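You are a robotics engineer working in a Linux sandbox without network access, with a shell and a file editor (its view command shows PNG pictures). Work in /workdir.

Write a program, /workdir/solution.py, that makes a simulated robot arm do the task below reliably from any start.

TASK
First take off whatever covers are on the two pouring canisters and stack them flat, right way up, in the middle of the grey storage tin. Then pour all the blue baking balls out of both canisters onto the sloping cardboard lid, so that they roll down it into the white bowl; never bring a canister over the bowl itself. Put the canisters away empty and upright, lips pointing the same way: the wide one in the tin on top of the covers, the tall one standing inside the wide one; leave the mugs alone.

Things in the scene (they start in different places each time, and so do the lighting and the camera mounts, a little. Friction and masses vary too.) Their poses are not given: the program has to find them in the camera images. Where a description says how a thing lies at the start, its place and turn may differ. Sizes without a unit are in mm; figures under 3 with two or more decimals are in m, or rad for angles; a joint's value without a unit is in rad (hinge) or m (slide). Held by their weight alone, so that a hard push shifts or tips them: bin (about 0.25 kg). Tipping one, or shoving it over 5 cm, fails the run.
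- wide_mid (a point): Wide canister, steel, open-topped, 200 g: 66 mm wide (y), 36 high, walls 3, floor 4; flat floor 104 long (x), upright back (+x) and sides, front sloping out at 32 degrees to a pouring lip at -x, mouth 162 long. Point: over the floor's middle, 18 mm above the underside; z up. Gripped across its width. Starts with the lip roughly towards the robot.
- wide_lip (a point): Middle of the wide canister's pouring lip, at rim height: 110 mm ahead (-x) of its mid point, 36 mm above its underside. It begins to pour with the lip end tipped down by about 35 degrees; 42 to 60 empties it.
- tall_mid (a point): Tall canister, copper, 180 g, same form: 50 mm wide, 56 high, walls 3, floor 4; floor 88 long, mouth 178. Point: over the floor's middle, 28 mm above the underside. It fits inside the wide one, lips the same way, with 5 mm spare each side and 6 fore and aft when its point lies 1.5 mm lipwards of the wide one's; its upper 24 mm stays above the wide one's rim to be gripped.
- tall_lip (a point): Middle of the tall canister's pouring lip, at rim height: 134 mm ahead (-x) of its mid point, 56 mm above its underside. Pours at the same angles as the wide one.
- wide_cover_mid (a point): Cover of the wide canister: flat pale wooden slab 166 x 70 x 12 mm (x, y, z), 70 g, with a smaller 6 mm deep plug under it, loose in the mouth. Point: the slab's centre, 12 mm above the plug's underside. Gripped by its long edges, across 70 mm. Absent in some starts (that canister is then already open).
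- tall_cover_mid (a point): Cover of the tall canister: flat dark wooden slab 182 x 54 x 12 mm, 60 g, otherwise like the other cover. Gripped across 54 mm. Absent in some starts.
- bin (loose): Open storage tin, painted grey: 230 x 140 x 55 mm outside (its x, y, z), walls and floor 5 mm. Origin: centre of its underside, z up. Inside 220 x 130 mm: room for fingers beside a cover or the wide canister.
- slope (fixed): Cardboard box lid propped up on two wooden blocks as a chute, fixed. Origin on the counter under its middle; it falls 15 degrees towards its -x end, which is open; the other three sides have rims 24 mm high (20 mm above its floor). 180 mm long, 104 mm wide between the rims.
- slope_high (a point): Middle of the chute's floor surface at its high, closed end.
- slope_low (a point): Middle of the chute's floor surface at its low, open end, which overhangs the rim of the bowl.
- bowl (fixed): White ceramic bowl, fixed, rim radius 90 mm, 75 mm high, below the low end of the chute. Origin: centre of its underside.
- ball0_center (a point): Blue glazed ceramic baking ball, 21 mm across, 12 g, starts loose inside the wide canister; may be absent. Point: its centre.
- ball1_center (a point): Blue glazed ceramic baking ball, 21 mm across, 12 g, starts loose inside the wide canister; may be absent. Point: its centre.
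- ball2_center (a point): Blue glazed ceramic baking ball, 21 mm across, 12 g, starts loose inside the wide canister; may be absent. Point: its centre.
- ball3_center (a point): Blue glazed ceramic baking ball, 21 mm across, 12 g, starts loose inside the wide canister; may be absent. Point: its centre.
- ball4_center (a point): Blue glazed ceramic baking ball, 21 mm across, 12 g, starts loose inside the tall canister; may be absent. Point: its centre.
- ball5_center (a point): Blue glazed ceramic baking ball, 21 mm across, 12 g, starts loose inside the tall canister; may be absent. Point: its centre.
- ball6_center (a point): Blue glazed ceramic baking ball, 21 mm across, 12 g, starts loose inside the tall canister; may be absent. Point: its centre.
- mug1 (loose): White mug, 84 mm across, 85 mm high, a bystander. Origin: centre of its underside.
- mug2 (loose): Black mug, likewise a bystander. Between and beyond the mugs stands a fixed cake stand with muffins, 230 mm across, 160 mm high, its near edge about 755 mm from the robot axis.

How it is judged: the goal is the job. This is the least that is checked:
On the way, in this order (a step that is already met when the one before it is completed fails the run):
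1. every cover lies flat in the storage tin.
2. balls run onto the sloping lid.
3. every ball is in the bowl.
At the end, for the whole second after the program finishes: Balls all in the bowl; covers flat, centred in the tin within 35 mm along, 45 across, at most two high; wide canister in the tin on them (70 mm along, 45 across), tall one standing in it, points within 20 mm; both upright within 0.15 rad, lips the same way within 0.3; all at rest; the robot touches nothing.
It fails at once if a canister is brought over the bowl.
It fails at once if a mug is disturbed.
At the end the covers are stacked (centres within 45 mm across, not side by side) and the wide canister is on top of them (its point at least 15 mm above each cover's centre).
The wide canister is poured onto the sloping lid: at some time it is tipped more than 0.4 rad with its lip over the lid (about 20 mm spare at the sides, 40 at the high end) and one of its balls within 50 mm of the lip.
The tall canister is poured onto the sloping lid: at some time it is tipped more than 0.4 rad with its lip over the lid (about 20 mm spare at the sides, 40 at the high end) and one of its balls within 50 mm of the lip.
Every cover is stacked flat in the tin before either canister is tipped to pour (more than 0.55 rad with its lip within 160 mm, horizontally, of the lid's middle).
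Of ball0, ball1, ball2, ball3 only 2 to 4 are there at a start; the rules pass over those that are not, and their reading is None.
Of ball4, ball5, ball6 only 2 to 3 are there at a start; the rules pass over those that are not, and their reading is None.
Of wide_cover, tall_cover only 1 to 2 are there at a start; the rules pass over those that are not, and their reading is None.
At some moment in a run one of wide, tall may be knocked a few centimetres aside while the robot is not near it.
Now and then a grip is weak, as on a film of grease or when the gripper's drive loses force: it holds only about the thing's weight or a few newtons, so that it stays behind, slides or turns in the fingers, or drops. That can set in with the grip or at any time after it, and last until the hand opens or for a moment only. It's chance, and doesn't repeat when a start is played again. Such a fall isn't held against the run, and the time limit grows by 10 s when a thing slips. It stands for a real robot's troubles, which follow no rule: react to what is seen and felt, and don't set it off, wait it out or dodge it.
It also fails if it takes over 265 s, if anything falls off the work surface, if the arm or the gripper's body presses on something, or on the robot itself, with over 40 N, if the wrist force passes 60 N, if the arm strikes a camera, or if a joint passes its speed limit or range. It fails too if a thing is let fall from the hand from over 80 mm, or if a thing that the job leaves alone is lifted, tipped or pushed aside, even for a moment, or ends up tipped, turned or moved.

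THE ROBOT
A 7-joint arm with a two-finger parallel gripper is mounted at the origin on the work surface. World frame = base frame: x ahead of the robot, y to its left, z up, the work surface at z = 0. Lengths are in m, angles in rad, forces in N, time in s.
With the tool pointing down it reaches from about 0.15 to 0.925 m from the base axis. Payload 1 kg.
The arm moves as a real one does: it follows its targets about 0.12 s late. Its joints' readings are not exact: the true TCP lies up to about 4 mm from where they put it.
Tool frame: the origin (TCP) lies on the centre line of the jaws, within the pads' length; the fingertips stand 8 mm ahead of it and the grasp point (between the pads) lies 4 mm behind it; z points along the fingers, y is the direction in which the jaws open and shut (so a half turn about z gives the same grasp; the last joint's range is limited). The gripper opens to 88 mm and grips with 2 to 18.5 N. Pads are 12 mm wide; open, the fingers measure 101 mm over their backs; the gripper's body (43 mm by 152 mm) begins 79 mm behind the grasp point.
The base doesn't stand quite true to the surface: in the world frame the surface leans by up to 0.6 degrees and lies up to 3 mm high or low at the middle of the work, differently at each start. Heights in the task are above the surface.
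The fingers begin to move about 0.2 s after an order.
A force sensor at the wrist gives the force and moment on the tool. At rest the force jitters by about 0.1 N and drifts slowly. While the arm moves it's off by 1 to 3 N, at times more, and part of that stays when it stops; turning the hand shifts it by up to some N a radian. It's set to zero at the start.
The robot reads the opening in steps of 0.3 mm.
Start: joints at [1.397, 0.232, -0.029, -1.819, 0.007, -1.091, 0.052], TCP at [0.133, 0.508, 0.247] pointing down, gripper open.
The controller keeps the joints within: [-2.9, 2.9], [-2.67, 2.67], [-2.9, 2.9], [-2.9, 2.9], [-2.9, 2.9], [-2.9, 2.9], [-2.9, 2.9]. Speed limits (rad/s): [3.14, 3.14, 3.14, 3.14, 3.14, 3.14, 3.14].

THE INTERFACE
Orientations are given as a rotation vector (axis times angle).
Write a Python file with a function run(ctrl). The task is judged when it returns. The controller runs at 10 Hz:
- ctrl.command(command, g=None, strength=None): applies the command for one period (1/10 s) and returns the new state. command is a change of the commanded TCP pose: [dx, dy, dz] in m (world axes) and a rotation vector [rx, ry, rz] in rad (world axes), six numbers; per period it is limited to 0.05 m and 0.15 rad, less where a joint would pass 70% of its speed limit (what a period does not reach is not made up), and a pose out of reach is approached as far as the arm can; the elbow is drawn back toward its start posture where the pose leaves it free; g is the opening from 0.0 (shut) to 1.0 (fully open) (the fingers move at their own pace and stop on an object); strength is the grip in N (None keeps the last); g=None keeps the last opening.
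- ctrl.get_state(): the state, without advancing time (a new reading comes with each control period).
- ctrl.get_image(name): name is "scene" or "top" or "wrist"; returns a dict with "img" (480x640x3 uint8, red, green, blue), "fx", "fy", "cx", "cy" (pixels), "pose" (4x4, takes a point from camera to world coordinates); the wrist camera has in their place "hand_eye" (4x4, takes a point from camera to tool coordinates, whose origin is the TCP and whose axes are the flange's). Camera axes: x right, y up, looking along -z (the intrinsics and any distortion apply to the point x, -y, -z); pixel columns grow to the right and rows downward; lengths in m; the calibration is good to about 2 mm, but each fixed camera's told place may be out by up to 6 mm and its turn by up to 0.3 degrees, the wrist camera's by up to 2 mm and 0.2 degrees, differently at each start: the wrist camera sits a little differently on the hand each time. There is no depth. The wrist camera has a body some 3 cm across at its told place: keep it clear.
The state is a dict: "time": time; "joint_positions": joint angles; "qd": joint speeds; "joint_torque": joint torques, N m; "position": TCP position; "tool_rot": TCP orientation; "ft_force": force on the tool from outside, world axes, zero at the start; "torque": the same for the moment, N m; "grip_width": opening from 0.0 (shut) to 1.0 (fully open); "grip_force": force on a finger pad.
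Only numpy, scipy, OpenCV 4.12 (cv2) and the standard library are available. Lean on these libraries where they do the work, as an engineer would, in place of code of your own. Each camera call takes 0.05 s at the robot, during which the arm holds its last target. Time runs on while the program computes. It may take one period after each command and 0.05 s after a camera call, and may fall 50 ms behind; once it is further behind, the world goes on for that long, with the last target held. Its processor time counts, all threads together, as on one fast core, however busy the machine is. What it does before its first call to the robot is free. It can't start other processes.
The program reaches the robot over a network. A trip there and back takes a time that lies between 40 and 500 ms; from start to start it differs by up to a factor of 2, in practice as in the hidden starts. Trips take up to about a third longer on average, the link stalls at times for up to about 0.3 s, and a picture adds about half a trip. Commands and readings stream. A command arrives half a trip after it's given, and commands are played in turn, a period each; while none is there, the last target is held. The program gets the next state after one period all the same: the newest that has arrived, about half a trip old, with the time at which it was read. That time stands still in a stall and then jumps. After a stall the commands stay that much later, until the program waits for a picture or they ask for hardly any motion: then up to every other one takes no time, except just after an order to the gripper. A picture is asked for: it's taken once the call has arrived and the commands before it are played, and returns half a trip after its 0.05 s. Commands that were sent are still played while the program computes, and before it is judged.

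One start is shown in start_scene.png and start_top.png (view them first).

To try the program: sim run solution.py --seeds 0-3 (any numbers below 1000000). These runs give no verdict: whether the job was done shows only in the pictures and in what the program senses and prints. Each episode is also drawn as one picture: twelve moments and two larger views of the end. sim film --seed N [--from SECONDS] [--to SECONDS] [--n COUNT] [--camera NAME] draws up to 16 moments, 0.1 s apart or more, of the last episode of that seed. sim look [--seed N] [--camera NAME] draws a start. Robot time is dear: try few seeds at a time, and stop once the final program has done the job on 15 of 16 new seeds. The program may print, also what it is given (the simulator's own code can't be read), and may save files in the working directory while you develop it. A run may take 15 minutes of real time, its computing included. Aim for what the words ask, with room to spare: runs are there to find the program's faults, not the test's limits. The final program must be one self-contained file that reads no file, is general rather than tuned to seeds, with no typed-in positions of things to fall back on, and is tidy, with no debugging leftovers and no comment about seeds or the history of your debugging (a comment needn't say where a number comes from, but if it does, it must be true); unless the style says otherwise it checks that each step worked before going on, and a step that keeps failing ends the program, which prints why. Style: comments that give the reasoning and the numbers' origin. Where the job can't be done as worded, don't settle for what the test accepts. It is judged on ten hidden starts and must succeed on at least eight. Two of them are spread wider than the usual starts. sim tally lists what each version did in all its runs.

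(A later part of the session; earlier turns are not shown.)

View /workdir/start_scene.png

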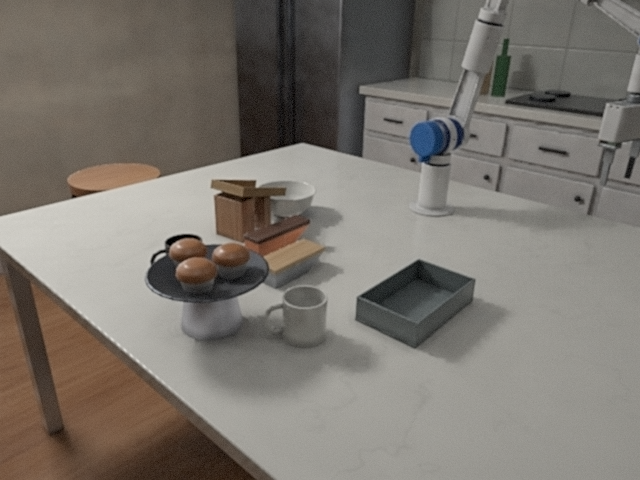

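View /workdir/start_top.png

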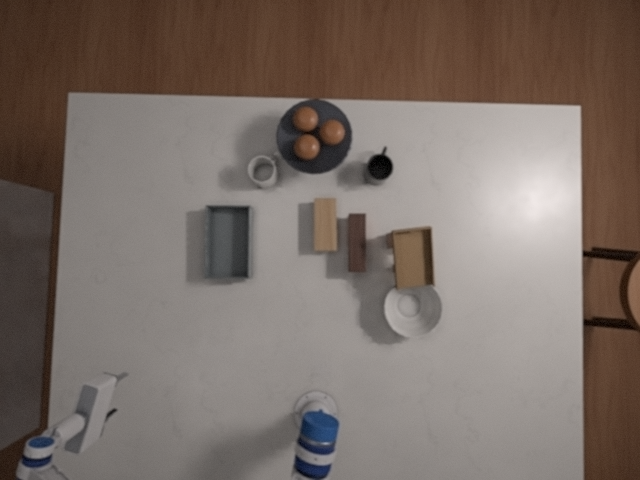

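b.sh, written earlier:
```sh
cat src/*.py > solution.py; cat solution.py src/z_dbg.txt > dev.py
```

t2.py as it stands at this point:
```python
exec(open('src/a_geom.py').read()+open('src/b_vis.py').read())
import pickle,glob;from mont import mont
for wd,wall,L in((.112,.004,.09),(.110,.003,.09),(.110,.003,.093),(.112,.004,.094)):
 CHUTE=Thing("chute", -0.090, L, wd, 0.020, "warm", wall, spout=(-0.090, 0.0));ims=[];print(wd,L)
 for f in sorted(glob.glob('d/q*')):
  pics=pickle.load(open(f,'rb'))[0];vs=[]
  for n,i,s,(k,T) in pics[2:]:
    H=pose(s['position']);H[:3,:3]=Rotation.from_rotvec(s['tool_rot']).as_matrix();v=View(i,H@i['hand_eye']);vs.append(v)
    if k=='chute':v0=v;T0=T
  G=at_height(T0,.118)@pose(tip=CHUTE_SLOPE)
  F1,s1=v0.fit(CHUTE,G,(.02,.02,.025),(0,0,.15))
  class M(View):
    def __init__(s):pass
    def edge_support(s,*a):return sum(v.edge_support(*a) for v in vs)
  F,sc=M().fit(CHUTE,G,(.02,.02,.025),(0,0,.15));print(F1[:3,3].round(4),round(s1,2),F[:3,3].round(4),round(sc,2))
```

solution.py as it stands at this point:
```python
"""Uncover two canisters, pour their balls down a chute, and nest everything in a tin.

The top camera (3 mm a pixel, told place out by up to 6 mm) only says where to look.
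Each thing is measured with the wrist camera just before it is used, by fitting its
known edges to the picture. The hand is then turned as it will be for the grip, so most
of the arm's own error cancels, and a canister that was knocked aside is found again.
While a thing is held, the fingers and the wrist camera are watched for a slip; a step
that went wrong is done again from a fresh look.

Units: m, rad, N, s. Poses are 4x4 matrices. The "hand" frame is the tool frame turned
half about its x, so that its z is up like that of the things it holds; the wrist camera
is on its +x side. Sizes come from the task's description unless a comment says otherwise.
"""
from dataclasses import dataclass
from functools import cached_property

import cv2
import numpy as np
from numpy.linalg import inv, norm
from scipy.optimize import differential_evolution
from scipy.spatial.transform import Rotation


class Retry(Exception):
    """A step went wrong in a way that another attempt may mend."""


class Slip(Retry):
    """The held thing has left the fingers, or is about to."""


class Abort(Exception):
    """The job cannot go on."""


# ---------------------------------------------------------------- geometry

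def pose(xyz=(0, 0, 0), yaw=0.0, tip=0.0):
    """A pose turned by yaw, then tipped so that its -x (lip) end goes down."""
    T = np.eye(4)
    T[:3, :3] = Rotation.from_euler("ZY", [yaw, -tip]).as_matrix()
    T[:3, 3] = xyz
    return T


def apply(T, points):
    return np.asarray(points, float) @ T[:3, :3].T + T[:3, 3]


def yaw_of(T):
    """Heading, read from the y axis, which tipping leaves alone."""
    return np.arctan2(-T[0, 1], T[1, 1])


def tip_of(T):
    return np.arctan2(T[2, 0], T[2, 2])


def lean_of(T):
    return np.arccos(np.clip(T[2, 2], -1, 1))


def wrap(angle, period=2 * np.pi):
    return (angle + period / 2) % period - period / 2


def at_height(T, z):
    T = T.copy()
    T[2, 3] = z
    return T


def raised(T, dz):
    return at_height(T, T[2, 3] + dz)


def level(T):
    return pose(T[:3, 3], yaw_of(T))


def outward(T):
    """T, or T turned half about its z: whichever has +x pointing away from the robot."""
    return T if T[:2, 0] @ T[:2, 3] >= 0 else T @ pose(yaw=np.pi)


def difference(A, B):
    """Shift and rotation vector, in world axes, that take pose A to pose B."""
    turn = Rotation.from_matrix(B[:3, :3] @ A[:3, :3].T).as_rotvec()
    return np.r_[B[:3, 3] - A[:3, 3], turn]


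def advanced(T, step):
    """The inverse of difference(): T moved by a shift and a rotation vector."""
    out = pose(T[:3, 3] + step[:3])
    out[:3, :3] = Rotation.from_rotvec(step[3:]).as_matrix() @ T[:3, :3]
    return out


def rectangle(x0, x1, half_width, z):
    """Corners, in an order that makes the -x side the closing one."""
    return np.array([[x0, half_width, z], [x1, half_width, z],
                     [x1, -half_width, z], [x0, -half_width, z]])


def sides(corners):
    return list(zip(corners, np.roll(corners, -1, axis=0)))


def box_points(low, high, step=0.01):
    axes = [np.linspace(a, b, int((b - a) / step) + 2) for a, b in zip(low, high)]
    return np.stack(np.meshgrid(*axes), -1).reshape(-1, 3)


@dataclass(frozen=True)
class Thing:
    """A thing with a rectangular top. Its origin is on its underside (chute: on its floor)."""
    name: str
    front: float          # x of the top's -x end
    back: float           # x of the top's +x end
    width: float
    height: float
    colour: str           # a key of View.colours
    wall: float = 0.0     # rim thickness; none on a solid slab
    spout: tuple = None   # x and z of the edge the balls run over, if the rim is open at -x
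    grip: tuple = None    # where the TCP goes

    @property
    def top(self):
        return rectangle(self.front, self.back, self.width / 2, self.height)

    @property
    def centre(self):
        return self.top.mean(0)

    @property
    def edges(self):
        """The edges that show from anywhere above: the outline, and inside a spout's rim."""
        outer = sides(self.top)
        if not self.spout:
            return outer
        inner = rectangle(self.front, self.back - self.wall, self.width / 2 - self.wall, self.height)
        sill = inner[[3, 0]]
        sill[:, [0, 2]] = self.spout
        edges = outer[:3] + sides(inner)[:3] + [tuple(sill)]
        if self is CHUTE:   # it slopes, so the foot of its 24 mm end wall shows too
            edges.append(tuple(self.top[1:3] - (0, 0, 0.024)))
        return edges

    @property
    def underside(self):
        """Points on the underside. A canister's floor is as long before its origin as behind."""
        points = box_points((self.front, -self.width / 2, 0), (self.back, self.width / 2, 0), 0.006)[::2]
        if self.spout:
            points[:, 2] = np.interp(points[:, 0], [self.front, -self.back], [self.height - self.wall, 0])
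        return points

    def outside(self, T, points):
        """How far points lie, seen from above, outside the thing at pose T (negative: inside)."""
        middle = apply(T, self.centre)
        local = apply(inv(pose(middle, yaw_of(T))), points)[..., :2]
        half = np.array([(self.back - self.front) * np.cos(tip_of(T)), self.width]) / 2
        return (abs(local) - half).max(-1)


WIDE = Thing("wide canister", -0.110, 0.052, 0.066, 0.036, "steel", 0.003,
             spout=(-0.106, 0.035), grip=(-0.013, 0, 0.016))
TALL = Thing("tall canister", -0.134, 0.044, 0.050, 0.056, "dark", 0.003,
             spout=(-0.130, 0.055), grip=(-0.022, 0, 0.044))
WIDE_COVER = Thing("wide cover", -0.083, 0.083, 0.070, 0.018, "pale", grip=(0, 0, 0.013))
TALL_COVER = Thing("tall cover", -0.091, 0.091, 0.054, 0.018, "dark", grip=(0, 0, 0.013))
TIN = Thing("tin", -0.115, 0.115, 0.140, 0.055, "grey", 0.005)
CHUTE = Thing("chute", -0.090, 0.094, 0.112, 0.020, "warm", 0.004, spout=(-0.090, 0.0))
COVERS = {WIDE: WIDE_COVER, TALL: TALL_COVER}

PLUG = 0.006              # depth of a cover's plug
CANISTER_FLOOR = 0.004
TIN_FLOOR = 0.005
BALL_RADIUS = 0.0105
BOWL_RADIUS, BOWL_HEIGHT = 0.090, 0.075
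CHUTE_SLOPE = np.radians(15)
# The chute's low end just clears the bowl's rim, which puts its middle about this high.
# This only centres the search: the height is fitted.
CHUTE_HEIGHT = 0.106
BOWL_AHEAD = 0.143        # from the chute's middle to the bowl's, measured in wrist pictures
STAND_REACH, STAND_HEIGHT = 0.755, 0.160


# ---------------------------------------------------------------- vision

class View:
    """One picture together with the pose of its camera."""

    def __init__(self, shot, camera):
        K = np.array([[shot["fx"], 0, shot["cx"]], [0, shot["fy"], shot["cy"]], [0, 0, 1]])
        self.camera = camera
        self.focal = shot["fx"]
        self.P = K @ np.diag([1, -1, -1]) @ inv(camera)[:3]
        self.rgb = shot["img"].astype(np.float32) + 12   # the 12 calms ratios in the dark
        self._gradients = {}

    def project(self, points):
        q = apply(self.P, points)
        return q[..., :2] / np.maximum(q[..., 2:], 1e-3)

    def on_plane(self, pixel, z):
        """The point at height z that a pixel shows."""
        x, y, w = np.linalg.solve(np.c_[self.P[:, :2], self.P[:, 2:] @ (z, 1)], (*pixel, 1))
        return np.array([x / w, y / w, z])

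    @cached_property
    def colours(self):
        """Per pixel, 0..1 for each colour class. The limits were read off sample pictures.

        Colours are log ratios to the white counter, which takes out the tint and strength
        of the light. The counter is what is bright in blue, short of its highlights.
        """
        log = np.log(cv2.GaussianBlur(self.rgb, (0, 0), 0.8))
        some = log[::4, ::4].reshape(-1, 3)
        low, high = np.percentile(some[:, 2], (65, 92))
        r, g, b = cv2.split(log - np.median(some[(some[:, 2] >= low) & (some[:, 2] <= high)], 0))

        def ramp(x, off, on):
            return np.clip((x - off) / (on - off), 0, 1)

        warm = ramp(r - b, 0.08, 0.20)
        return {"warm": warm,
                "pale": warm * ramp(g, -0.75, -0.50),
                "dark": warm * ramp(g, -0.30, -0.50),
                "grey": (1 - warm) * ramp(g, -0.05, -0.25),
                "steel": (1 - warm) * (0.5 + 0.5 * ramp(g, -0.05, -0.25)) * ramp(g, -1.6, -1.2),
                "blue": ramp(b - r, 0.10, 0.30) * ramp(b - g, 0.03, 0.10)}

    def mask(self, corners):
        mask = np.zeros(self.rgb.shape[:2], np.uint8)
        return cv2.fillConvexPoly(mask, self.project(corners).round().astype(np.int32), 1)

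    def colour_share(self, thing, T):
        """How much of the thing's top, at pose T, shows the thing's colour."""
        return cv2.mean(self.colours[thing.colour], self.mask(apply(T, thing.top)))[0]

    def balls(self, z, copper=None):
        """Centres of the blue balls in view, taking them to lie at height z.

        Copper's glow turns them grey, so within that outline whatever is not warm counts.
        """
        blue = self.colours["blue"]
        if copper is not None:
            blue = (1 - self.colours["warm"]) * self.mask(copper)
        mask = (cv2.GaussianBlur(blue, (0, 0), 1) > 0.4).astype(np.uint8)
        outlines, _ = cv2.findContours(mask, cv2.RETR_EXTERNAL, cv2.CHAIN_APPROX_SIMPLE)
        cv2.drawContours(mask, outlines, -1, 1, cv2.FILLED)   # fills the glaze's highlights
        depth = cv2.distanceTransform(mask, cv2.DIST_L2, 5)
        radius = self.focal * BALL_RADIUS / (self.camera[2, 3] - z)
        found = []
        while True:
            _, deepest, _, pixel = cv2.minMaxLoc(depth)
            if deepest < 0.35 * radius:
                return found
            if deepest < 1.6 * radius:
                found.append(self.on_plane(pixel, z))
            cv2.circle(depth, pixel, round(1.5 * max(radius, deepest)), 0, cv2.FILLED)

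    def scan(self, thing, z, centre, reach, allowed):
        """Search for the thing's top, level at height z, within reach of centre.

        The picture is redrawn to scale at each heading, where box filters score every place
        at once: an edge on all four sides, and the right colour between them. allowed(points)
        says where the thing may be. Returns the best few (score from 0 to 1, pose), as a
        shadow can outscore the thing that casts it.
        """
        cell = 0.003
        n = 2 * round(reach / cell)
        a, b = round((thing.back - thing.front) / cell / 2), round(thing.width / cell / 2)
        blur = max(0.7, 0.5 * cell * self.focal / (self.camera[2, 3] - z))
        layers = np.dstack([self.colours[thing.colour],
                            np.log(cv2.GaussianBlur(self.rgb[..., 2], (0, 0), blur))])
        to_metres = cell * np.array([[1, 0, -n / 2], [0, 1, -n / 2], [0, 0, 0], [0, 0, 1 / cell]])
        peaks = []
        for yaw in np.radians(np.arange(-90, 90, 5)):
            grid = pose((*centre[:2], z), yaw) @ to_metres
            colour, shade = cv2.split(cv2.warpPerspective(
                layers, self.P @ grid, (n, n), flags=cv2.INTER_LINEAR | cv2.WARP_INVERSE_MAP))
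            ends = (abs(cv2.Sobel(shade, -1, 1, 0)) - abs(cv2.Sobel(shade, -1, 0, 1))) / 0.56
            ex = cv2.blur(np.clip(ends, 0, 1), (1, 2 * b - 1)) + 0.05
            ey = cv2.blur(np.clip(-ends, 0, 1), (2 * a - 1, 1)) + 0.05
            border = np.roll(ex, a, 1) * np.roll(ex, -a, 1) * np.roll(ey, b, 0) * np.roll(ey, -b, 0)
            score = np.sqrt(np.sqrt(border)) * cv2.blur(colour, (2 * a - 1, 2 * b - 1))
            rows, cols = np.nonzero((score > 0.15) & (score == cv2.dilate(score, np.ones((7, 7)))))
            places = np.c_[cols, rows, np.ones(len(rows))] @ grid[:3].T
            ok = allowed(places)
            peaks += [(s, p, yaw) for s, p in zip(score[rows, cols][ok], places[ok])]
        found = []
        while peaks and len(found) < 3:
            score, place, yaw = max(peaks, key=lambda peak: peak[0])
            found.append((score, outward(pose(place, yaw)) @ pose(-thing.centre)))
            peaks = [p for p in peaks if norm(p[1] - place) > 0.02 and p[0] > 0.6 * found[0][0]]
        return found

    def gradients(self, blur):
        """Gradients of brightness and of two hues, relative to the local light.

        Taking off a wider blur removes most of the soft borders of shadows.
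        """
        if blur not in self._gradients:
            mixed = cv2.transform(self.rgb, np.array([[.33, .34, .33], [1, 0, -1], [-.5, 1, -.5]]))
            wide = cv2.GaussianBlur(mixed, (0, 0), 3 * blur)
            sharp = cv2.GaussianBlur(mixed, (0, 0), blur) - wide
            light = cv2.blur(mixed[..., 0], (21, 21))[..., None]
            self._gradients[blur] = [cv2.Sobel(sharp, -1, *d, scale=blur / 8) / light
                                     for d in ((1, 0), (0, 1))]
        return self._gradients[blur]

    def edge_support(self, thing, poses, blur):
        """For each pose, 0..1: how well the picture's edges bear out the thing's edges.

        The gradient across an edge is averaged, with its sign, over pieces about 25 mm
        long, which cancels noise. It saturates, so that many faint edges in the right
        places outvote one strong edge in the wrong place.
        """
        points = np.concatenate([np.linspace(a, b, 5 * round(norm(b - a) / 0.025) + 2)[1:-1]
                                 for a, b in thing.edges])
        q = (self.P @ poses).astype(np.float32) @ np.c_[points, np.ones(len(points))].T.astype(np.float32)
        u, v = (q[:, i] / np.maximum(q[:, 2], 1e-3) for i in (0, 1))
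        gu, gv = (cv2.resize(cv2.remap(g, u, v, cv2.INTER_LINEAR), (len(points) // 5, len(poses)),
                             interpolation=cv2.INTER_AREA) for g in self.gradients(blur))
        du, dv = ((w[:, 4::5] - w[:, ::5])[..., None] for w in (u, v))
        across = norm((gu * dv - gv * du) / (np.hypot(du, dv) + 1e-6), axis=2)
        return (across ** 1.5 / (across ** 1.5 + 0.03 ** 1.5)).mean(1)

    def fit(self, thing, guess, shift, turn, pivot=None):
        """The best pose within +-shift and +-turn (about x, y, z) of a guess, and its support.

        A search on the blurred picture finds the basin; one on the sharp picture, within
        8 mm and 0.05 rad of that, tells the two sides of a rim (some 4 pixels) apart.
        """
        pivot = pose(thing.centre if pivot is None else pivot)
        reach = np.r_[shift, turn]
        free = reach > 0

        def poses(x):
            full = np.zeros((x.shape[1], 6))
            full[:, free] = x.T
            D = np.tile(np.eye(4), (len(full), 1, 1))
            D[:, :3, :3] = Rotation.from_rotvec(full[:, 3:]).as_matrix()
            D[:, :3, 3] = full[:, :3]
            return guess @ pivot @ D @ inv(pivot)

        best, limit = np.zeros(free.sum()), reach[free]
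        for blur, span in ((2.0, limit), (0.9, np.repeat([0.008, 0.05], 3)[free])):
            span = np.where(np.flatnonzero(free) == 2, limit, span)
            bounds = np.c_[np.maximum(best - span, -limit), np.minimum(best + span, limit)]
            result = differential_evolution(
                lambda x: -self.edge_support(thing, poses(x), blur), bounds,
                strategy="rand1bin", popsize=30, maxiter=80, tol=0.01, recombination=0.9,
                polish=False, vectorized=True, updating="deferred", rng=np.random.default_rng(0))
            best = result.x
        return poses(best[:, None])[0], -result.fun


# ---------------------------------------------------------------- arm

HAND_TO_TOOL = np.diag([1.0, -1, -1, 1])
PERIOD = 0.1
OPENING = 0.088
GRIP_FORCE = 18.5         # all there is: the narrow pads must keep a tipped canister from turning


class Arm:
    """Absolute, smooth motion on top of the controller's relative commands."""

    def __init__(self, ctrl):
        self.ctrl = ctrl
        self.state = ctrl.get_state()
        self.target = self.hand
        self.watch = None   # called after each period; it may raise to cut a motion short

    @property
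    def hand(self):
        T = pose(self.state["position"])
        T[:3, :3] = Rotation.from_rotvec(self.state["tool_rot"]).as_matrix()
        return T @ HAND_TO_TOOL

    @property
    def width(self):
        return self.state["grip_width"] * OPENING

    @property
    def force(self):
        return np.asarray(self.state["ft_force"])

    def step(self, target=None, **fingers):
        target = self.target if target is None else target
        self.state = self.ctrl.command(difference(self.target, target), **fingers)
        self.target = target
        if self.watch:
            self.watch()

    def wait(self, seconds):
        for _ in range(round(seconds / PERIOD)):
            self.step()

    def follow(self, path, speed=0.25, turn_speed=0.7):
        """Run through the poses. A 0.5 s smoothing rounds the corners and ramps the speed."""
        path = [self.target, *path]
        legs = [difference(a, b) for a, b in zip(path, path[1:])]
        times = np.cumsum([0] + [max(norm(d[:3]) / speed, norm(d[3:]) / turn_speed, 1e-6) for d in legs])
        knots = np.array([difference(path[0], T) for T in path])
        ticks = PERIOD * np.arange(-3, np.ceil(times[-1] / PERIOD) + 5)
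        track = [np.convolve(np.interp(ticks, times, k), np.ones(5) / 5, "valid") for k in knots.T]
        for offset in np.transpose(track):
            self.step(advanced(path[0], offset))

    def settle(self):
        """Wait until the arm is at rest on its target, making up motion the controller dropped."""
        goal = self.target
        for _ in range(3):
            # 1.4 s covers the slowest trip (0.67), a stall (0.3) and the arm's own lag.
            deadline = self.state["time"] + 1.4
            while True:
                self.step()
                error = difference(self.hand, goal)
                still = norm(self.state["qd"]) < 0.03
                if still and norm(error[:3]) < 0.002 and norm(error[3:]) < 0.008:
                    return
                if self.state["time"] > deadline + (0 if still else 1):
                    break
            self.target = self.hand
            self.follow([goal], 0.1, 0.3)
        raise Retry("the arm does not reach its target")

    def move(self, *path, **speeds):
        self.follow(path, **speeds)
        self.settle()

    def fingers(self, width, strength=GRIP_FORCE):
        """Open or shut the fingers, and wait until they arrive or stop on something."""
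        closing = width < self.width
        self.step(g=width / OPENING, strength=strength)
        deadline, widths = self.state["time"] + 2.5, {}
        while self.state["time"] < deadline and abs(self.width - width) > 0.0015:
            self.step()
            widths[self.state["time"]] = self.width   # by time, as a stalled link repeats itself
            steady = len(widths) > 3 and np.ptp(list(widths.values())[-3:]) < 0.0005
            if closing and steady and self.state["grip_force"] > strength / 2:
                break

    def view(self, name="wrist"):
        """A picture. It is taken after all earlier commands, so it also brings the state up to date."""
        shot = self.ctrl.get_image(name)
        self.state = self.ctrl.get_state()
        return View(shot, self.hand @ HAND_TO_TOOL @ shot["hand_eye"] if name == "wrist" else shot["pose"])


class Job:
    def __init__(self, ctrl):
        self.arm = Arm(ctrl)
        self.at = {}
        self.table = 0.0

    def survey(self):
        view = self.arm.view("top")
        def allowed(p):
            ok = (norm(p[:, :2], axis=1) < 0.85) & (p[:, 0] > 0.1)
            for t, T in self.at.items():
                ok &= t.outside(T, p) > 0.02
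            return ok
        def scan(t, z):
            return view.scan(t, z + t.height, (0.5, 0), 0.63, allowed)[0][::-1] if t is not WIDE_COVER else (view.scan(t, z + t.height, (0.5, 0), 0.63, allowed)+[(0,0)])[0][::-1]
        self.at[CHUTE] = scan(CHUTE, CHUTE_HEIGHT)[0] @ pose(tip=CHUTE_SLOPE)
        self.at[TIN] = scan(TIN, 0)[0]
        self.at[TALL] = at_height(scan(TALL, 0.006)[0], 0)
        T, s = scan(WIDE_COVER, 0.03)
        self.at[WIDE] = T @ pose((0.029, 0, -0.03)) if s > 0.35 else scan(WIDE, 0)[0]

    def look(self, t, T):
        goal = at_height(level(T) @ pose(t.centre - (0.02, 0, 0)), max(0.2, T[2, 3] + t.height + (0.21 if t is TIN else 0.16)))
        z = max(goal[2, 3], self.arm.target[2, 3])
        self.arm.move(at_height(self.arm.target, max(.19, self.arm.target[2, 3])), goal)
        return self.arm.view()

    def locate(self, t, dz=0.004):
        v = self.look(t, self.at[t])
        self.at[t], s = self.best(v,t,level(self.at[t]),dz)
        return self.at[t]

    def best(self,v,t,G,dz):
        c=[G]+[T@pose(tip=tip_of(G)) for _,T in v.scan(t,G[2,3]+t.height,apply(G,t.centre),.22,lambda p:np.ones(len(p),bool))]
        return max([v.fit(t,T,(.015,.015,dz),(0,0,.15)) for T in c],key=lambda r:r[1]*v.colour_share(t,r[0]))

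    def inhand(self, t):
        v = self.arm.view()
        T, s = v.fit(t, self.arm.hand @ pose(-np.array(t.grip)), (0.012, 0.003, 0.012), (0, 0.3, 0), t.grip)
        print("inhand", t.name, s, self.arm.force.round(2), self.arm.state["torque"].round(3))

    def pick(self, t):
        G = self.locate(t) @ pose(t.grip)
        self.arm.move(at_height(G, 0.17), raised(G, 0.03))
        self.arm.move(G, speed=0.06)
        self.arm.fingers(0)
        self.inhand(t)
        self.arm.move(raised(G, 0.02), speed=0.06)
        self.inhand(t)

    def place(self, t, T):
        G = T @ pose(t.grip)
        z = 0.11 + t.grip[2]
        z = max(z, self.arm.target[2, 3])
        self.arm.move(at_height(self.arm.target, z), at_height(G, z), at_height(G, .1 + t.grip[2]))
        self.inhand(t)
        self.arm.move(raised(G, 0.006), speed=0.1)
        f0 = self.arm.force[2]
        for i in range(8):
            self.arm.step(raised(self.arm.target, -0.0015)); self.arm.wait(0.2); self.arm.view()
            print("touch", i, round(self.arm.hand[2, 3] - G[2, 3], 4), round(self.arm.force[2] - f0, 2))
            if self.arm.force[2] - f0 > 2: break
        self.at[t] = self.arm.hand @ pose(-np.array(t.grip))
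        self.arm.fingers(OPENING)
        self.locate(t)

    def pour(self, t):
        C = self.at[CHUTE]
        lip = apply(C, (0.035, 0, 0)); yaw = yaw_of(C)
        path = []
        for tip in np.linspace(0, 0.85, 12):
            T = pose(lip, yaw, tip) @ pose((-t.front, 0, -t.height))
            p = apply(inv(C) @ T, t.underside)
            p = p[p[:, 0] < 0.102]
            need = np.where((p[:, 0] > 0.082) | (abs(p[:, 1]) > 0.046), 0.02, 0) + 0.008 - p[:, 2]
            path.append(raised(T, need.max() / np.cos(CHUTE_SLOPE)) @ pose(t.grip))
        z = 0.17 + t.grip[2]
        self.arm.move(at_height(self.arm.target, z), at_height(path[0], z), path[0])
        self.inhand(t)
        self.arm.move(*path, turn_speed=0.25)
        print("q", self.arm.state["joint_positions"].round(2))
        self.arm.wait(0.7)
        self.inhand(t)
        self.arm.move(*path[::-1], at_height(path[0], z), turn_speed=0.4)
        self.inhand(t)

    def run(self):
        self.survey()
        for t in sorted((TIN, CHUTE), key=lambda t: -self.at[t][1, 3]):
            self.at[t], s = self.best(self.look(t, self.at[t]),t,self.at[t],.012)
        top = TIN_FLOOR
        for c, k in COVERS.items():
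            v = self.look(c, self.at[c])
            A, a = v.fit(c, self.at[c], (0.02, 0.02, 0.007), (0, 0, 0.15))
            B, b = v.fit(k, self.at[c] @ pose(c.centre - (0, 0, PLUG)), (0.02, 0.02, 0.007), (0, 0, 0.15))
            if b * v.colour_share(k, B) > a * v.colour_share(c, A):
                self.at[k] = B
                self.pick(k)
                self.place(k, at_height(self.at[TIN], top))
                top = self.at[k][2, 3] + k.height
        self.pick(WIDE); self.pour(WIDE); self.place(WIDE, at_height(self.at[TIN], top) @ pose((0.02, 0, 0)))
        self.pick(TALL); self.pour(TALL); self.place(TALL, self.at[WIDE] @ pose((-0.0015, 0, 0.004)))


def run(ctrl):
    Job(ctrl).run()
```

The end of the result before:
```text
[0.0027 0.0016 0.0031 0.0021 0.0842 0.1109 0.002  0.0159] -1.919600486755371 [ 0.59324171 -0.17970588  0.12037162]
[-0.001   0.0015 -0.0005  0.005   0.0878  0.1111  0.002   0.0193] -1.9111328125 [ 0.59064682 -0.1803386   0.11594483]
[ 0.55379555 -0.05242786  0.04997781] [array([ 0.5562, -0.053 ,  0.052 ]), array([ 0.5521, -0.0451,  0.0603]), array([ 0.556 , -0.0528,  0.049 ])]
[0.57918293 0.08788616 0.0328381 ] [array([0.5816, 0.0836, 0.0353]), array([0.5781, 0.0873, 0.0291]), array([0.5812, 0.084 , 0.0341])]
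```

```bash
cd /workdir; cat > t5.py <<'E'
import pickle,numpy as np,cv2
for rec,t in(('63089',66.4),('48527',63.2)):
    R=pickle.load(open(f'd/r{rec}.pkl','rb'));n,p,s=min(R['pics'],key=lambda x:abs(x[2]['time']-t));print(p.keys(),p['fx'],p['cx'],p['cy'])
    g=cv2.GaussianBlur(p['img'][...,2].astype(np.float32),(0,0),1.2);d=np.gradient(g,axis=0);xs=np.arange(3,400);ys=[]
    for x in xs:
        j=55+d[55:150,x].argmax();a,b,c=d[j-1:j+2,x];ys.append(j+.5*(a-c)/(a-2*b+c))
    c=np.polyfit(xs-320,ys,2);print(c,np.std(np.polyval(c,xs-320)-ys),'k1',c[0]*416**2/(c[2]-246))
E
python3 t5.py
```

```text
dict_keys(['img', 'fx', 'fy', 'cx', 'cy', 'hand_eye']) 416.4521492441301 326.2123448084874 246.6880522443347
[5.38460362e-04 7.89559603e-02 1.09230724e+02] 17.061409118084292 k1 -0.6813211198776894
dict_keys(['img', 'fx', 'fy', 'cx', 'cy', 'hand_eye']) 416.4521492441301 326.2123448084874 246.6880522443347
[-1.20089551e-07 -3.64187115e-03  9.53228384e+01] 0.0507133825405288 k1 0.0001379254638994388
```

```bash
cd /workdir; python3 - <<'E'
s=open('src/a_geom.py').read()
s=s.replace('"chute", -0.090, 0.094, 0.112, 0.020, "warm", 0.004','"chute", -0.090, 0.089, 0.111, 0.020, "warm", 0.003').replace("CHUTE_HEIGHT = 0.106","CHUTE_HEIGHT = 0.117")
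s=s.replace("""# The chute's low end just clears the bowl's rim, which puts its middle about this high.
# This only centres the search: the height is fitted.""","""# Height of the middle of the chute's floor, triangulated from wrist pictures. It only
# centres the search: the height is fitted in each run.""")
s=s.replace("""0.024)))
""","""0.024)))
        else:               # the crease between floor and slope, which also tells lip from back
            sill = sill.copy()
            sill[:, [0, 2]] = -self.back, CANISTER_FLOOR
            edges.append(tuple(sill))
""")
a=s.index("WIDE = Thing")
s=s[:a]+'''# Grips: over the centre of mass (reckoned from the walls' sizes) and above it, so that a
# canister in a weak grip hangs mouth up. The fingertips reach 8 mm below the TCP: they end
# 4 mm above the wide rim when the tall canister is nested, and 1 mm under a cover's slab,
# which overhangs its canister. The spouts and the chute's outer size are from wrist pictures.
'''+s[a:].replace("(-0.013, 0, 0.016)","(-0.014, 0, 0.021)")
s=s.replace("    @property","    @cached_property")
open('src/a_geom.py','w').write(s)
s=open('src/b_vis.py').read()
s=s.replace("pivot=None):","pivot=None, also=()):").replace("apart.\n","apart.\n        Other views of the same thing may be given in also.\n").replace("lambda x: -self.edge_support(thing, poses(x), blur), bounds,","cost, bounds, args=(blur,),")
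s=s.replace("        best, limit =","""        def cost(x, blur):
            return -np.mean([view.edge_support(thing, poses(x), blur) for view in (self, *also)], 0)

        best, limit =""")
open('src/b_vis.py','w').write(s)
s=open('src/c_arm.py').read()
s=s.replace("""                self.step()
                error = difference(self.hand, goal)
                still = norm(self.state["qd"]) < 0.03
""","""                before, then = self.hand, self.state["time"]
                self.step()
                error = difference(self.hand, goal)
                # Judged at the hand, since the elbow goes on drifting towards its start posture.
                motion = difference(before, self.hand)
                still = self.state["time"] > then and norm(motion[:3]) < 0.0005 and norm(motion[3:]) < 0.002
""")
open('src/c_arm.py','w').write(s)
E
cat > src/d_job.py <<'E'


# ---------------------------------------------------------------- what is where

class Scene:
    """The last known poses of things, and the plans that follow from them."""

    def __init__(self):
        self.at = {}
        self.counter = 0.0   # height of the work surface

    @property
    def bowl(self):
        return apply(level(self.at[CHUTE]), (-BOWL_AHEAD, 0, 0))[:2]

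    def outside_bowl(self, points):
        return norm(points[..., :2] - self.bowl, axis=-1) - BOWL_RADIUS

    def obstacles(self, points, skip):
        """For each obstacle: how far the points are from it sideways, and its height there."""
        yield self.outside_bowl(points), self.counter + BOWL_HEIGHT
        for thing, T in self.at.items():
            gap, top = thing.outside(T, points), apply(T, thing.top)[:, 2].max()
            if thing is TIN:       # only its walls
                gap = np.maximum(gap, -gap - TIN.wall)
            elif thing is CHUTE:   # the plane of its rims
                top = np.minimum(top, points[:, 2] + (thing.height - apply(inv(T), points)[:, 2]) / T[2, 2])
            if thing not in skip:
                yield gap, top

    def clearance(self, points, skip=()):
        return min(np.maximum(gap, points[:, 2] - top).min() for gap, top in self.obstacles(points, skip))

    def hand_clearance(self, hand, opening, skip):
        """Room round the fingers, the gripper's body and the camera (at its nominal mount)."""
        finger = box_points((-0.008, opening / 2, -0.008), (0.008, opening / 2 + 0.007, 0.083))
        body = box_points((-0.022, -0.076, 0.083), (0.022, 0.076, 0.150))
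        camera = apply(hand, box_points((0.060, -0.005, 0.123), (0.094, 0.029, 0.157)))
        stand = np.maximum(STAND_REACH - norm(camera[:, :2], axis=1), camera[:, 2] - STAND_HEIGHT)
        parts = np.vstack([apply(hand, np.vstack([finger, finger * (1, -1, 1), body])), camera])
        return min(self.clearance(parts, skip), stand.min() + 0.01, parts[:, 2].min() - self.counter + 0.003)

    def plan_grip(self, thing):
        """The hand's pose, its opening and the room left: the usual grip, or the nearest that fits."""
        T = self.at[thing]
        opening = min(OPENING, thing.width + 0.022)
        # What it lies on or in is no obstacle: the open fingers pass outside that too.
        skip = [other for other, U in self.at.items()
                if other.grip and other.outside(U, apply(T, thing.grip)) < -0.015]
        options = []
        for shift, tip in product((0, -0.008, 0.008, -0.016, 0.016, -0.024), (0, 0.12, 0.24)):
            hand = T @ pose(np.add(thing.grip, (shift, 0, 0)), tip=tip)
            room = self.hand_clearance(hand, opening, skip)
            options.append((min(room, 0.007) - 0.05 * abs(shift) - 0.005 * tip, hand, room))
        _, hand, room = max(options, key=lambda option: option[0])
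        return hand, opening, room

    def plan_carry(self, thing, start, goal):
        """Poses that take a level thing to above goal: round the bowl, and low in case it drops."""
        def route(via):
            stops = np.array([start[:2, 3], via, goal[:2, 3]])
            ends = np.r_[0, np.cumsum(norm(np.diff(stops, axis=0), axis=1))]
            along = np.linspace(0, ends[-1], 25)
            yaws = yaw_of(start) + np.linspace(0, wrap(yaw_of(goal) - yaw_of(start)), 25)
            path = [pose((np.interp(s, ends, stops[:, 0]), np.interp(s, ends, stops[:, 1]), 0), yaw)
                    for s, yaw in zip(along, yaws)]
            gaps = [self.outside_bowl(apply(T, thing.underside)).min() for T in path]
            too_near = max(0, min(0.03, gaps[0], gaps[-1]) - min(gaps))
            return ends[-1] + 50 * too_near, along, path

        detours = [start[:2, 3] + share * (goal - start)[:2, 3] + uphill * self.at[CHUTE][:2, 0]
                   for share, uphill in product((0.15, 0.5, 0.85), (0, 0.04, 0.09))]
        _, along, path = min(map(route, detours), key=lambda option: option[0])
        # 20 mm over all that comes within 20 mm. Mugs are not located, so they may be anywhere.
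        needs = np.array([0.02 + max(np.where(gap < 0.02, top, self.counter + MUG_HEIGHT).max()
                                     for gap, top in self.obstacles(apply(T, thing.underside), [thing]))
                          for T in path])
        # Climb and sink at 45 degrees, starting 20 mm early since the arm rounds corners.
        heights = (needs - np.maximum(0, abs(along - along[:, None]) - 0.02)).max(1)
        return [at_height(T, z) for T, z in zip(path, heights)]

    def plan_pour(self, canister, angle):
        """Poses that tip a canister to angle, its lip as low over the chute as the rims allow.

        The lip stays 35 mm uphill of the chute's middle, nearly 90 mm from the bowl's rim.
        """
        chute = self.at[CHUTE]
        lip = apply(chute, (0.035, 0, 0))
        path = []
        for tip in np.linspace(0, angle, 13):
            T = pose(lip, yaw_of(chute), tip) @ pose((-canister.front, 0, -canister.height))
            while True:
                x, _, z = apply(inv(chute) @ T, canister.underside).T
                gap = z - CHUTE.height * (x > CHUTE.back - 0.012)
                if (gap[x < CHUTE.back + 0.009] > 0.009).all():   # 9 mm: camera plus arm error
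                    break
                T = raised(T, 0.001)
            path.append(T)
        return path


# ---------------------------------------------------------------- the job

class Job:
    def __init__(self, ctrl):
        self.arm = Arm(ctrl)
        self.scene = Scene()
        self.at = self.scene.at
        self.stowed = []       # what is in the tin, from the bottom up
        self.emptied = set()
        self.balls = {}        # how many each canister held
        self.parking = {}      # where each thing was first picked up: free to put it down again
        self.upset = set()     # things that slipped, and may lie anyhow
        self.held = None
        self.hold = None       # the held thing's pose in the hand
        self.parallax = None   # how the camera's mounting error shifts what it sees in the hand

    # ---- finding things

    def travel(self, goal):
        """Move the empty hand, above the chute and the cake stand."""
        now = self.arm.target
        if norm(difference(now, goal)) > 1e-4:
            self.arm.move(at_height(now, max(now[2, 3], 0.19)), goal, speed=0.33, turn_speed=0.8)

    def viewpoint(self, thing, T):
        """A hand pose from which the whole top shows, clear of the fingers."""
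        middle = apply(T, thing.centre)
        above = pose(middle, yaw_of(outward(T))) @ pose((-0.02, 0, 0))
        return at_height(above, max(0.2, middle[2] + (0.21 if thing is TIN else 0.16)))

    def overview(self):
        """A top picture, with the arm swung out of it to the side."""
        side = 1.2 * np.sign(self.arm.target[1, 3])
        self.travel(pose(yaw=side) @ pose((0.45, 0, 0.25), -side / 2))
        return self.arm.view("top")

    def search(self, view, thing, z, avoid):
        """Candidates for a thing in a top picture, short of the cake stand and off what is to be avoided."""
        def allowed(points):
            ok = (norm(points[:, :2], axis=1) < 0.9) & (points[:, 0] > 0.1) & (points[:, 0] < STAND_REACH)
            for other in avoid:
                ok &= other.outside(self.at[other], points) > 0.015
            return ok

        return view.scan(thing, z + thing.height, (0.45, 0), 0.66, allowed)

    def survey(self):
        """Rough places of everything from the top camera, the most distinct things first."""
        view = self.arm.view("top")
        for thing, z in ((CHUTE, CHUTE_HEIGHT), (TIN, 0), (TALL, 0), (WIDE, 0)):
            # From up there the tall canister looks the same covered or not; the wide one does not.
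            found = []
            if thing is WIDE:
                found = [(score, T @ inv(seat(WIDE)))
                         for score, T in self.search(view, WIDE_COVER, seat(WIDE)[2, 3], self.at) if score > 0.35]
            found = found or self.search(view, thing, z, self.at)
            if not found:
                raise Abort(f"the {thing.name} is not to be seen")
            self.at[thing] = found[0][1] @ pose(tip=CHUTE_SLOPE * (thing is CHUTE))

    def match(self, view, thing, guess):
        """The best fit of a thing anywhere in a wrist picture, and its quality from 0 to 1."""
        heights = [guess[2, 3]]
        if thing in self.upset:
            heights += [z for z in self.scene.counter + np.array([0, 0.025, 0.05]) if abs(z - heights[0]) > 0.005]
        starts = [level(guess)] + [T for z in heights for _, T in view.scan(
            thing, z + thing.height, apply(guess, thing.centre), 0.22, lambda points: points[:, 0] > 0)]
        starts = [T @ pose(tip=CHUTE_SLOPE * (thing is CHUTE)) for i, T in enumerate(starts)
                  if not any(close(T, U, 0.008, 0.1) for U in starts[:i])]

        def rated(start, shift, turn):
            T, support = view.fit(thing, start, shift, turn)
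            return T, support * min(1, view.colour_share(thing, T) / 0.8)

        def best(fits):
            return max(fits, key=lambda fit: fit[1])

        depth = 0.013 if thing in self.upset or thing is TIN else 0.006
        T, quality = best(rated(T, (0.015, 0.015, depth), (0, 0, 0.15)) for T in starts)
        if thing in self.upset:
            if thing.spout:
                turned = T @ pose(thing.centre, np.pi) @ pose(-thing.centre)
                other, other_quality = rated(turned, (0.008, 0.008, 0.006), (0, 0, 0.05))
                if other_quality > quality and abs(wrap(yaw_of(other) - yaw_of(guess))) < 2:
                    T, quality = other, other_quality
            # Two more freedoms always fit a little better: believe a lean only if it is clearly so.
            leaning, gain = best(rated(U, (0.02, 0.02, 0.025), (0.5, 0.5, 0.15)) for U in [T] + starts[:4])
            if gain > 1.12 * quality:
                T, quality = leaning, gain
        return T, quality

    def inspect(self, guesses):
        """Look for whichever of {thing: guessed pose} is there, moving until it is squarely in view."""
        thing, T = next(iter(guesses.items()))
        for _ in range(3):
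            self.travel(self.viewpoint(thing, T))
            view = self.arm.view()
            fits = {each: self.match(view, each, guess) for each, guess in guesses.items()}
            thing = max(fits, key=lambda each: fits[each][1])
            T, quality = fits[thing]
            if quality < 0.2:
                break
            if close(self.viewpoint(thing, T), self.arm.target, 0.02, 0.2):
                if quality < 0.36:   # true fits scored 0.45 or more in sample pictures
                    break
                self.at[thing] = T
                return thing, view
            guesses = {each: fit[0] for each, fit in fits.items()}
        return None, None

    def locate(self, guesses):
        """As inspect(), but ask the top camera if nothing is where it was."""
        thing, view = self.inspect(guesses)
        if thing:
            return thing, view
        top = self.overview()
        found = [(score, each, T) for each, guess in guesses.items()
                 for score, T in self.search(top, each, guess[2, 3], ())]
        for _, each, T in sorted(found, key=lambda item: -item[0])[:3]:
            # The alternatives (a canister and its cover) move together.
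            thing, view = self.inspect({other: T @ inv(level(guesses[each])) @ guess
                                        for other, guess in guesses.items()})
            if thing:
                return thing, view
        raise Retry(f"the {next(iter(guesses)).name} is not to be found")

    def measure_fixtures(self):
        for thing in sorted((TIN, CHUTE), key=lambda each: -self.at[each][1, 3]):   # the nearer first
            _, view = self.locate({thing: self.at[thing]})
            if thing is TIN:
                self.at[TIN] = at_height(self.at[TIN], self.scene.counter)
                continue
            # Its rims hardly show against its floor, so size alone can miss the height by
            # 12 mm. A second view, 110 mm to the side, triangulates it.
            self.travel(self.arm.target @ pose((0, -0.11 * np.sign(self.at[CHUTE][1, 3]), 0)))
            self.at[CHUTE], _ = view.fit(CHUTE, at_height(self.at[CHUTE], CHUTE_HEIGHT),
                                         (0.008, 0.008, 0.007), (0, 0, 0.03), also=[self.arm.view()])

    def count_balls(self, view, canister, T):
        mouth = rectangle(canister.front + 0.01, canister.back - 0.004, canister.width / 2 - 0.004, canister.height)
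        balls = view.balls(T[2, 3] + CANISTER_FLOOR + BALL_RADIUS, apply(T, mouth) if canister is TALL else None)
        return sum(canister.outside(T, ball) < 0 for ball in balls)

    # ---- holding things

    def gripping(self):
        return abs(self.arm.width - self.held.width) < 0.008

    def feel(self):
        if not self.gripping():
            raise Retry(f"the {self.held.name} has left the fingers")

    def sighted(self, view):
        """Update the held thing's pose in the hand. True if it has moved there."""
        thing, eye = self.held, self.arm.hand @ self.parallax
        expected = eye @ self.hold
        pivot = inv(self.hold)[:3, 3]
        # The pads leave it three freedoms: two slides and the turn about the line between them.
        _, unmoved = view.fit(thing, expected, (0.001, 0.0005, 0.002), (0, 0.02, 0), pivot)
        fits = [view.fit(thing, expected, (slide, 0, slide), (0, turn, 0), pivot)
                for slide, turn in ((0.008, 0.3), (0.02, 0.9))]
        T, support = max(fits, key=lambda fit: fit[1] * view.colour_share(thing, fit[0]))
        if support < 1.25 * unmoved:
            return False
        self.hold = inv(eye) @ T
        return True

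    def check_hold(self):
        view = self.arm.view()
        self.feel()
        if self.sighted(view):
            raise Retry(f"the {self.held.name} has shifted in the fingers")
        return view

    def bring(self, *poses, **speeds):
        """Move so that the held thing goes through the poses."""
        self.arm.move(*(T @ inv(self.hold) for T in poses), **speeds)

    @contextmanager
    def guarded(self, limit):
        """Break off a motion that meets more than limit newtons."""
        rest, outer = self.arm.force, self.arm.watch

        def watch():
            if norm(self.arm.force - rest) > limit:
                raise Bump("the hand has met something")
            if outer:
                outer()

        self.arm.watch = watch
        try:
            yield
        except Bump:
            # Commands still on their way press further: take them back.
            self.arm.watch = None
            self.arm.step(self.arm.hand)
            self.arm.wait(0.4)
            raise
        finally:
            self.arm.watch = outer

    def pick(self, thing):
        T = self.at[thing]
        hand, opening, room = self.scene.plan_grip(thing)
        print("room", thing.name, round(room, 4), (inv(T) @ hand)[0, 3].round(3), tip_of(hand).round(2))  # DBG
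        if room < 0:
            raise Retry(f"there is no room for the hand at the {thing.name}")
        self.arm.step(g=opening / OPENING)
        ready = hand @ pose((0, 0, thing.height - thing.grip[2] + 0.025))
        self.arm.move(at_height(ready, max(0.17, ready[2, 3])), ready, speed=0.2)
        with self.guarded(8):
            self.arm.move(hand, speed=0.04)
        self.arm.fingers(0)
        if abs(self.arm.width - thing.width) > 0.0025:   # a cover is 4 mm wider than its canister
            raise Retry(f"the fingers closed to {self.arm.width * 1000:.0f} mm on the {thing.name}")

        # The jaws have centred and squared it, so a sideways offset in the picture is the camera's.
        seen = inv(self.arm.hand) @ T
        self.held, self.hold = thing, pose(seen[:3, 3] * (1, 0, 1), tip=tip_of(seen))
        self.arm.watch = self.feel
        view = self.arm.view()
        seen, _ = view.fit(thing, self.arm.hand @ self.hold, (0.002, 0.003, 0.002), (0, 0, 0.006), thing.grip)
        self.parallax = inv(self.arm.hand) @ seen @ inv(self.hold)
        self.parking.setdefault(thing, level(T))
        self.arm.move(raised(hand, 0.018), speed=0.05)   # slowly, out of a cover's 6 mm seat
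        self.check_hold()

    def carry(self, goal):
        """Take the held thing to above goal."""
        self.bring(*self.scene.plan_carry(self.held, self.arm.target @ self.hold, goal))

    def set_down(self, goal, doubt=0.008):
        """Lower the held thing until it is borne, and let go. doubt is how far off the height may be."""
        with self.guarded(8):
            self.bring(raised(goal, doubt), speed=0.06)
        # The arm yields about 1 mm to 4 N (measured), so at 6 mm/s even a slow link stays under 25 N.
        with suppress(Bump), self.guarded(3):
            self.bring(raised(goal, -doubt - 0.003), speed=0.006)
        self.release()

    def release(self):
        thing, self.held, self.arm.watch = self.held, None, None
        self.at[thing] = level(self.arm.hand @ self.hold)
        self.arm.fingers(min(OPENING, thing.width + 0.022))
        self.arm.follow([self.arm.target @ pose((0, 0, 0.035))], speed=0.1)
        self.arm.step(g=1.0)

    def pour(self, canister):
        """Tip to 49 degrees, inside the 42 to 60 that empty it; further if a ball stays."""
        self.carry(self.scene.plan_pour(canister, 0)[0])
        self.check_hold()
        above = self.arm.target @ self.hold
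        for angle in np.radians((49, 56, 60)):
            path = self.scene.plan_pour(canister, angle)
            # Slowly, so that the balls gather at the slope and leave it without a run-up.
            self.bring(*path, speed=0.08, turn_speed=0.25)
            self.arm.wait(0.5)
            self.check_hold()
            self.bring(*path[::-1], above, speed=0.1, turn_speed=0.4)
            if not self.count_balls(self.check_hold(), canister, self.arm.hand @ self.parallax @ self.hold):
                self.emptied.add(canister)
                return
        raise Retry(f"balls stay in the {canister.name}")

    # ---- stacking in the tin

    def home(self, thing):
        """Where a thing belongs, given what is in the tin already."""
        if not self.stowed:
            return at_height(self.at[TIN], self.scene.counter + TIN_FLOOR)
        base = self.stowed[-1]
        if thing is TALL:
            return level(self.at[WIDE]) @ pose((-0.0015, 0, CANISTER_FLOOR))
        # 20 mm back puts both canisters' weight over the covers' middle and both lips within the tin.
        return level(self.at[base]) @ pose((0.02 * (thing is WIDE), 0, base.height))

    def is_home(self, thing):
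        error = inv(self.home(thing)) @ self.at[thing]
        turn = wrap(yaw_of(error), 2 * np.pi if thing.spout else np.pi)
        return ((abs(error[:3, 3]) < (0.012, 0.008, 0.011)).all() and abs(turn) < 0.12
                and lean_of(self.at[thing]) < 0.1 and (thing in self.emptied or not thing.spout))

    def check_base(self):
        """Look past the held thing at the top of the stack, which may have been knocked meanwhile."""
        base = self.stowed[-1]
        side = np.sign(apply(inv(self.at[base]), self.arm.target[:3, 3])[1])
        self.carry(self.home(self.held) @ pose((0, 0.11 * side, 0)))
        view = self.arm.view()
        _, unmoved = view.fit(base, self.at[base], (0.004, 0.004, 0.004), (0, 0, 0.03))
        T, quality = self.match(view, base, self.at[base])
        if quality > 1.2 * unmoved:
            self.at[self.stowed.pop()] = T
            self.upset.add(base)
            raise Retry(f"the {base.name} has moved in the tin")

    def stow(self, thing, view=None):
        """Put a thing in its place in the tin, by way of the chute if it holds balls.

        view is a picture in which it has just been located, if there is one.
        """
        view = view or self.locate({thing: self.at[thing]})[1]
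        if thing.spout:
            count = self.count_balls(view, thing, self.at[thing])
            self.balls.setdefault(thing, count)
        if not self.is_home(thing):
            self.pick(thing)
            if thing.spout and thing not in self.emptied:
                self.pour(thing)
            if self.stowed and (thing is TALL or thing in self.upset):
                self.check_base()
            self.carry(self.home(thing))
            self.check_hold()
            self.set_down(self.home(thing))
            self.upset.discard(thing)
            self.locate({thing: self.at[thing]})
            print("home err", thing.name, (difference(self.home(thing), self.at[thing]) * 1000).round(1))  # DBG
            if not self.is_home(thing):
                raise Retry(f"the {thing.name} does not sit right in the tin")
        self.stowed.append(thing)

    def recover(self):
        """Get the hand empty and clear. What is still held is put down, to be gripped afresh."""
        thing = self.held
        if thing and self.gripping():
            with suppress(Retry):
                now = self.arm.target @ self.hold
                spot = self.at[thing]
                if norm((now - spot)[:2, 3]) > 0.03 or now[2, 3] > spot[2, 3] + 0.04:
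                    spot = self.parking[thing]
                    self.carry(spot)
                    self.sighted(self.arm.view())
                self.set_down(spot, doubt=0.015)
        self.arm.watch = None
        if self.held:
            fell = not self.gripping()
            self.release()
            if fell:
                self.at[thing] = at_height(self.at[thing], self.scene.counter)
        else:
            self.arm.fingers(OPENING)

    def next_step(self, unseen):
        """Do the first thing that is left to do. unseen: canisters not yet checked for a cover."""
        waiting = [cover for cover in COVERS.values() if cover in self.at and cover not in self.stowed]
        view = None
        if unseen and not waiting:
            canister = unseen[0]
            cover = COVERS[canister]
            found, view = self.locate({cover: self.at[canister] @ seat(canister), canister: self.at[canister]})
            unseen.pop(0)
            if found is canister:
                return
            self.at[canister] = self.at[cover] @ inv(seat(canister))
            self.scene.counter = self.at[canister][2, 3]
            waiting = [cover]
        thing = (waiting or [each for each in COVERS if each not in self.stowed])[0]
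        try:
            self.stow(thing, view)
        except Retry:
            self.upset.add(thing)
            raise

    def run(self):
        self.survey()
        self.measure_fixtures()
        unseen, failures = list(COVERS), 0
        while TALL not in self.stowed:
            try:
                self.next_step(unseen)
            except Retry as why:
                failures += 1
                print(f"Trouble: {why}.")
                self.recover()
                if failures == 7:
                    raise Abort(f"too much went wrong, and last {why}") from why
        self.travel(pose((*self.scene.bowl, 0.2), yaw_of(self.at[CHUTE])) @ pose((-0.07, 0, 0)))
        balls = self.arm.view().balls(0.02)
        print("balls", self.balls.values(), sum(self.scene.outside_bowl(b) < 0 for b in balls))  # DBG


def run(ctrl):
    try:
        Job(ctrl).run()
    except (Abort, Retry) as why:
        print(f"Stopping: {why}.")
E
python3 - <<'E'
s=open('/workdir/src/a_geom.py').read()
s=s.replace('''class Slip(Retry):
    """The held thing has left the fingers, or is about to."""''','''class Bump(Retry):
    """A guarded motion has met resistance."""''')
s=s.replace("from dataclasses","from contextlib import contextmanager, suppress\nfrom dataclasses").replace("import cached_property\n","import cached_property\nfrom itertools import product\n")
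s=s.replace("def advanced",'''def close(A, B, distance, angle):
    d = difference(A, B)
    return norm(d[:3]) < distance and norm(d[3:]) < angle


def advanced''')
s+='''MUG_HEIGHT = 0.085


def seat(canister):
    """A cover's pose on its canister."""
    return pose(canister.centre - (0, 0, PLUG))
'''
open('/workdir/src/a_geom.py','w').write(s)
E
echo 'cat src/*.py src/z_dbg.txt $1 > dev.py; cat src/*.py | grep -v "# DBG" > solution.py' > b.sh; sh b.sh; time sim run dev.py --seeds 0,1,3,23
```

```text
seed 0: ran (127.71 s, 10.84 s of it while the program computed)
  peaks (forces smoothed over 0.04 s; joint_speed as a share of its limit): {'wrist_N': 13.83, 'joint_speed': 0.35}
  printed:
    13.2 room wide cover 0.038 0.0 0.0
    30.7 home err wide cover [ 2.2  0.8  4.6  0.   0.  -2.1]
    33.6 room tall cover 0.0139 0.0 0.0
    51.1 home err tall cover [ 2.9 -0.2  3.5  0.   0.   5.1]
    55.8 room wide canister 0.0165 -0.014 0.0
    86.3 home err wide canister [ 3.5 -0.3 -2.5  0.   0.   0.5]
    89.5 room tall canister 0.0055 -0.046 0.24
    122.3 home err tall canister [ 1.3 -0.5 -1.6  0.   0.  -5. ]
    126.1 balls dict_values([np.int64(2), np.int64(3)]) 4
    126.1 rec 21275
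seed 1: ran (119.53 s, 9.95 s of it while the program computed)
  peaks (forces smoothed over 0.04 s; joint_speed as a share of its limit): {'wrist_N': 9.43, 'joint_speed': 0.39}
  printed:
    12.4 room wide cover 0.038 -0.0 0.0
    28.8 home err wide cover [0.5 2.5 4.2 0.  0.  0.4]
    31.4 room tall cover 0.058 0.0 0.0
    47.9 home err tall cover [-0.4  1.8  0.3  0.   0.  -6.2]
    49.8 room wide canister 0.0136 -0.014 0.0
    80.2 home err wide canister [ 0.3  0.9  1.5  0.   0.  -8.3]
    84.5 room tall canister 0.0395 -0.022 0.0
    114.8 home err tall canister [ 1.7  1.9  1.4  0.   0.  -3.7]
    118.0 balls dict_values([np.int64(4), np.int64(3)]) 4
    118.0 rec 48527
seed 3: ran (106.07 s, 9.69 s of it while the program computed)
  peaks (forces smoothed over 0.04 s; joint_speed as a share of its limit): {'wrist_N': 8.33, 'joint_speed': 0.43}
  printed:
    11.9 room wide cover 0.038 0.0 0.0
    29.9 home err wide cover [ 0.1  2.1 -2.6  0.   0.   0.7]
    35.9 room wide canister 0.0134 -0.014 0.0
    66.4 home err wide canister [ 0.8  0.5 -0.7  0.   0.  -2.8]
    69.0 room tall canister 0.0387 -0.022 0.0
    101.3 home err tall canister [ 1.3  0.7 -0.5  0.   0.   6.1]
    104.5 balls dict_values([np.int64(4), np.int64(2)]) 6
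    104.5 rec 63089
seed 23: ran (81.9 s, 26.57 s of it while the program computed)
  peaks (forces smoothed over 0.04 s; joint_speed as a share of its limit): {'wrist_N': 8.61, 'joint_speed': 0.29}
  printed:
    13.2 room wide cover 0.0022 -0.024 0.24
    31.4 home err wide cover [ 1.1  0.9 -1.4  0.   0.  -6. ]
    35.0 room tall cover 0.058 0.0 0.0
    51.8 home err tall cover [-0.2 -5.5 -0.3  0.   0.  -3.2]
    54.5 room wide canister -0.0074 -0.014 0.0
    54.5 Trouble: there is no room for the hand at the wide canister.
    55.9 room wide canister -0.0072 -0.014 0.0
    55.9 Trouble: there is no room for the hand at the wide canister.
    60.0 room wide canister -0.0071 -0.014 0.0
    60.0 Trouble: there is no room for the hand at the wide canister.
    64.2 room wide canister -0.0072 -0.014 0.0
    64.2 Trouble: there is no room for the hand at the wide canister.
    68.5 room wide canister -0.0071 -0.014 0.0
    68.5 Trouble: there is no room for the hand at the wide canister.
    72.6 room wide canister -0.0071 -0.014 0.0
    72.6 Trouble: there is no room for the hand at the wide canister.
    76.8 room wide canister -0.0071 -0.014 0.0
    76.8 Trouble: there is no room for the hand at the wide canister.
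    80.5 Stopping: too much went wrong, and last there is no room for the hand at the wide canister.
    80.5 rec 26828
seed 0 drawn, picture: /workdir/pics/film_17_0.png
seed 1 drawn, picture: /workdir/pics/film_17_1.png
seed 3 drawn, picture: /workdir/pics/film_17_3.png
seed 23 drawn, picture: /workdir/pics/film_17_23.png
4 run

real	1m34.195s
user	0m0.012s
sys	0m0.012s
```

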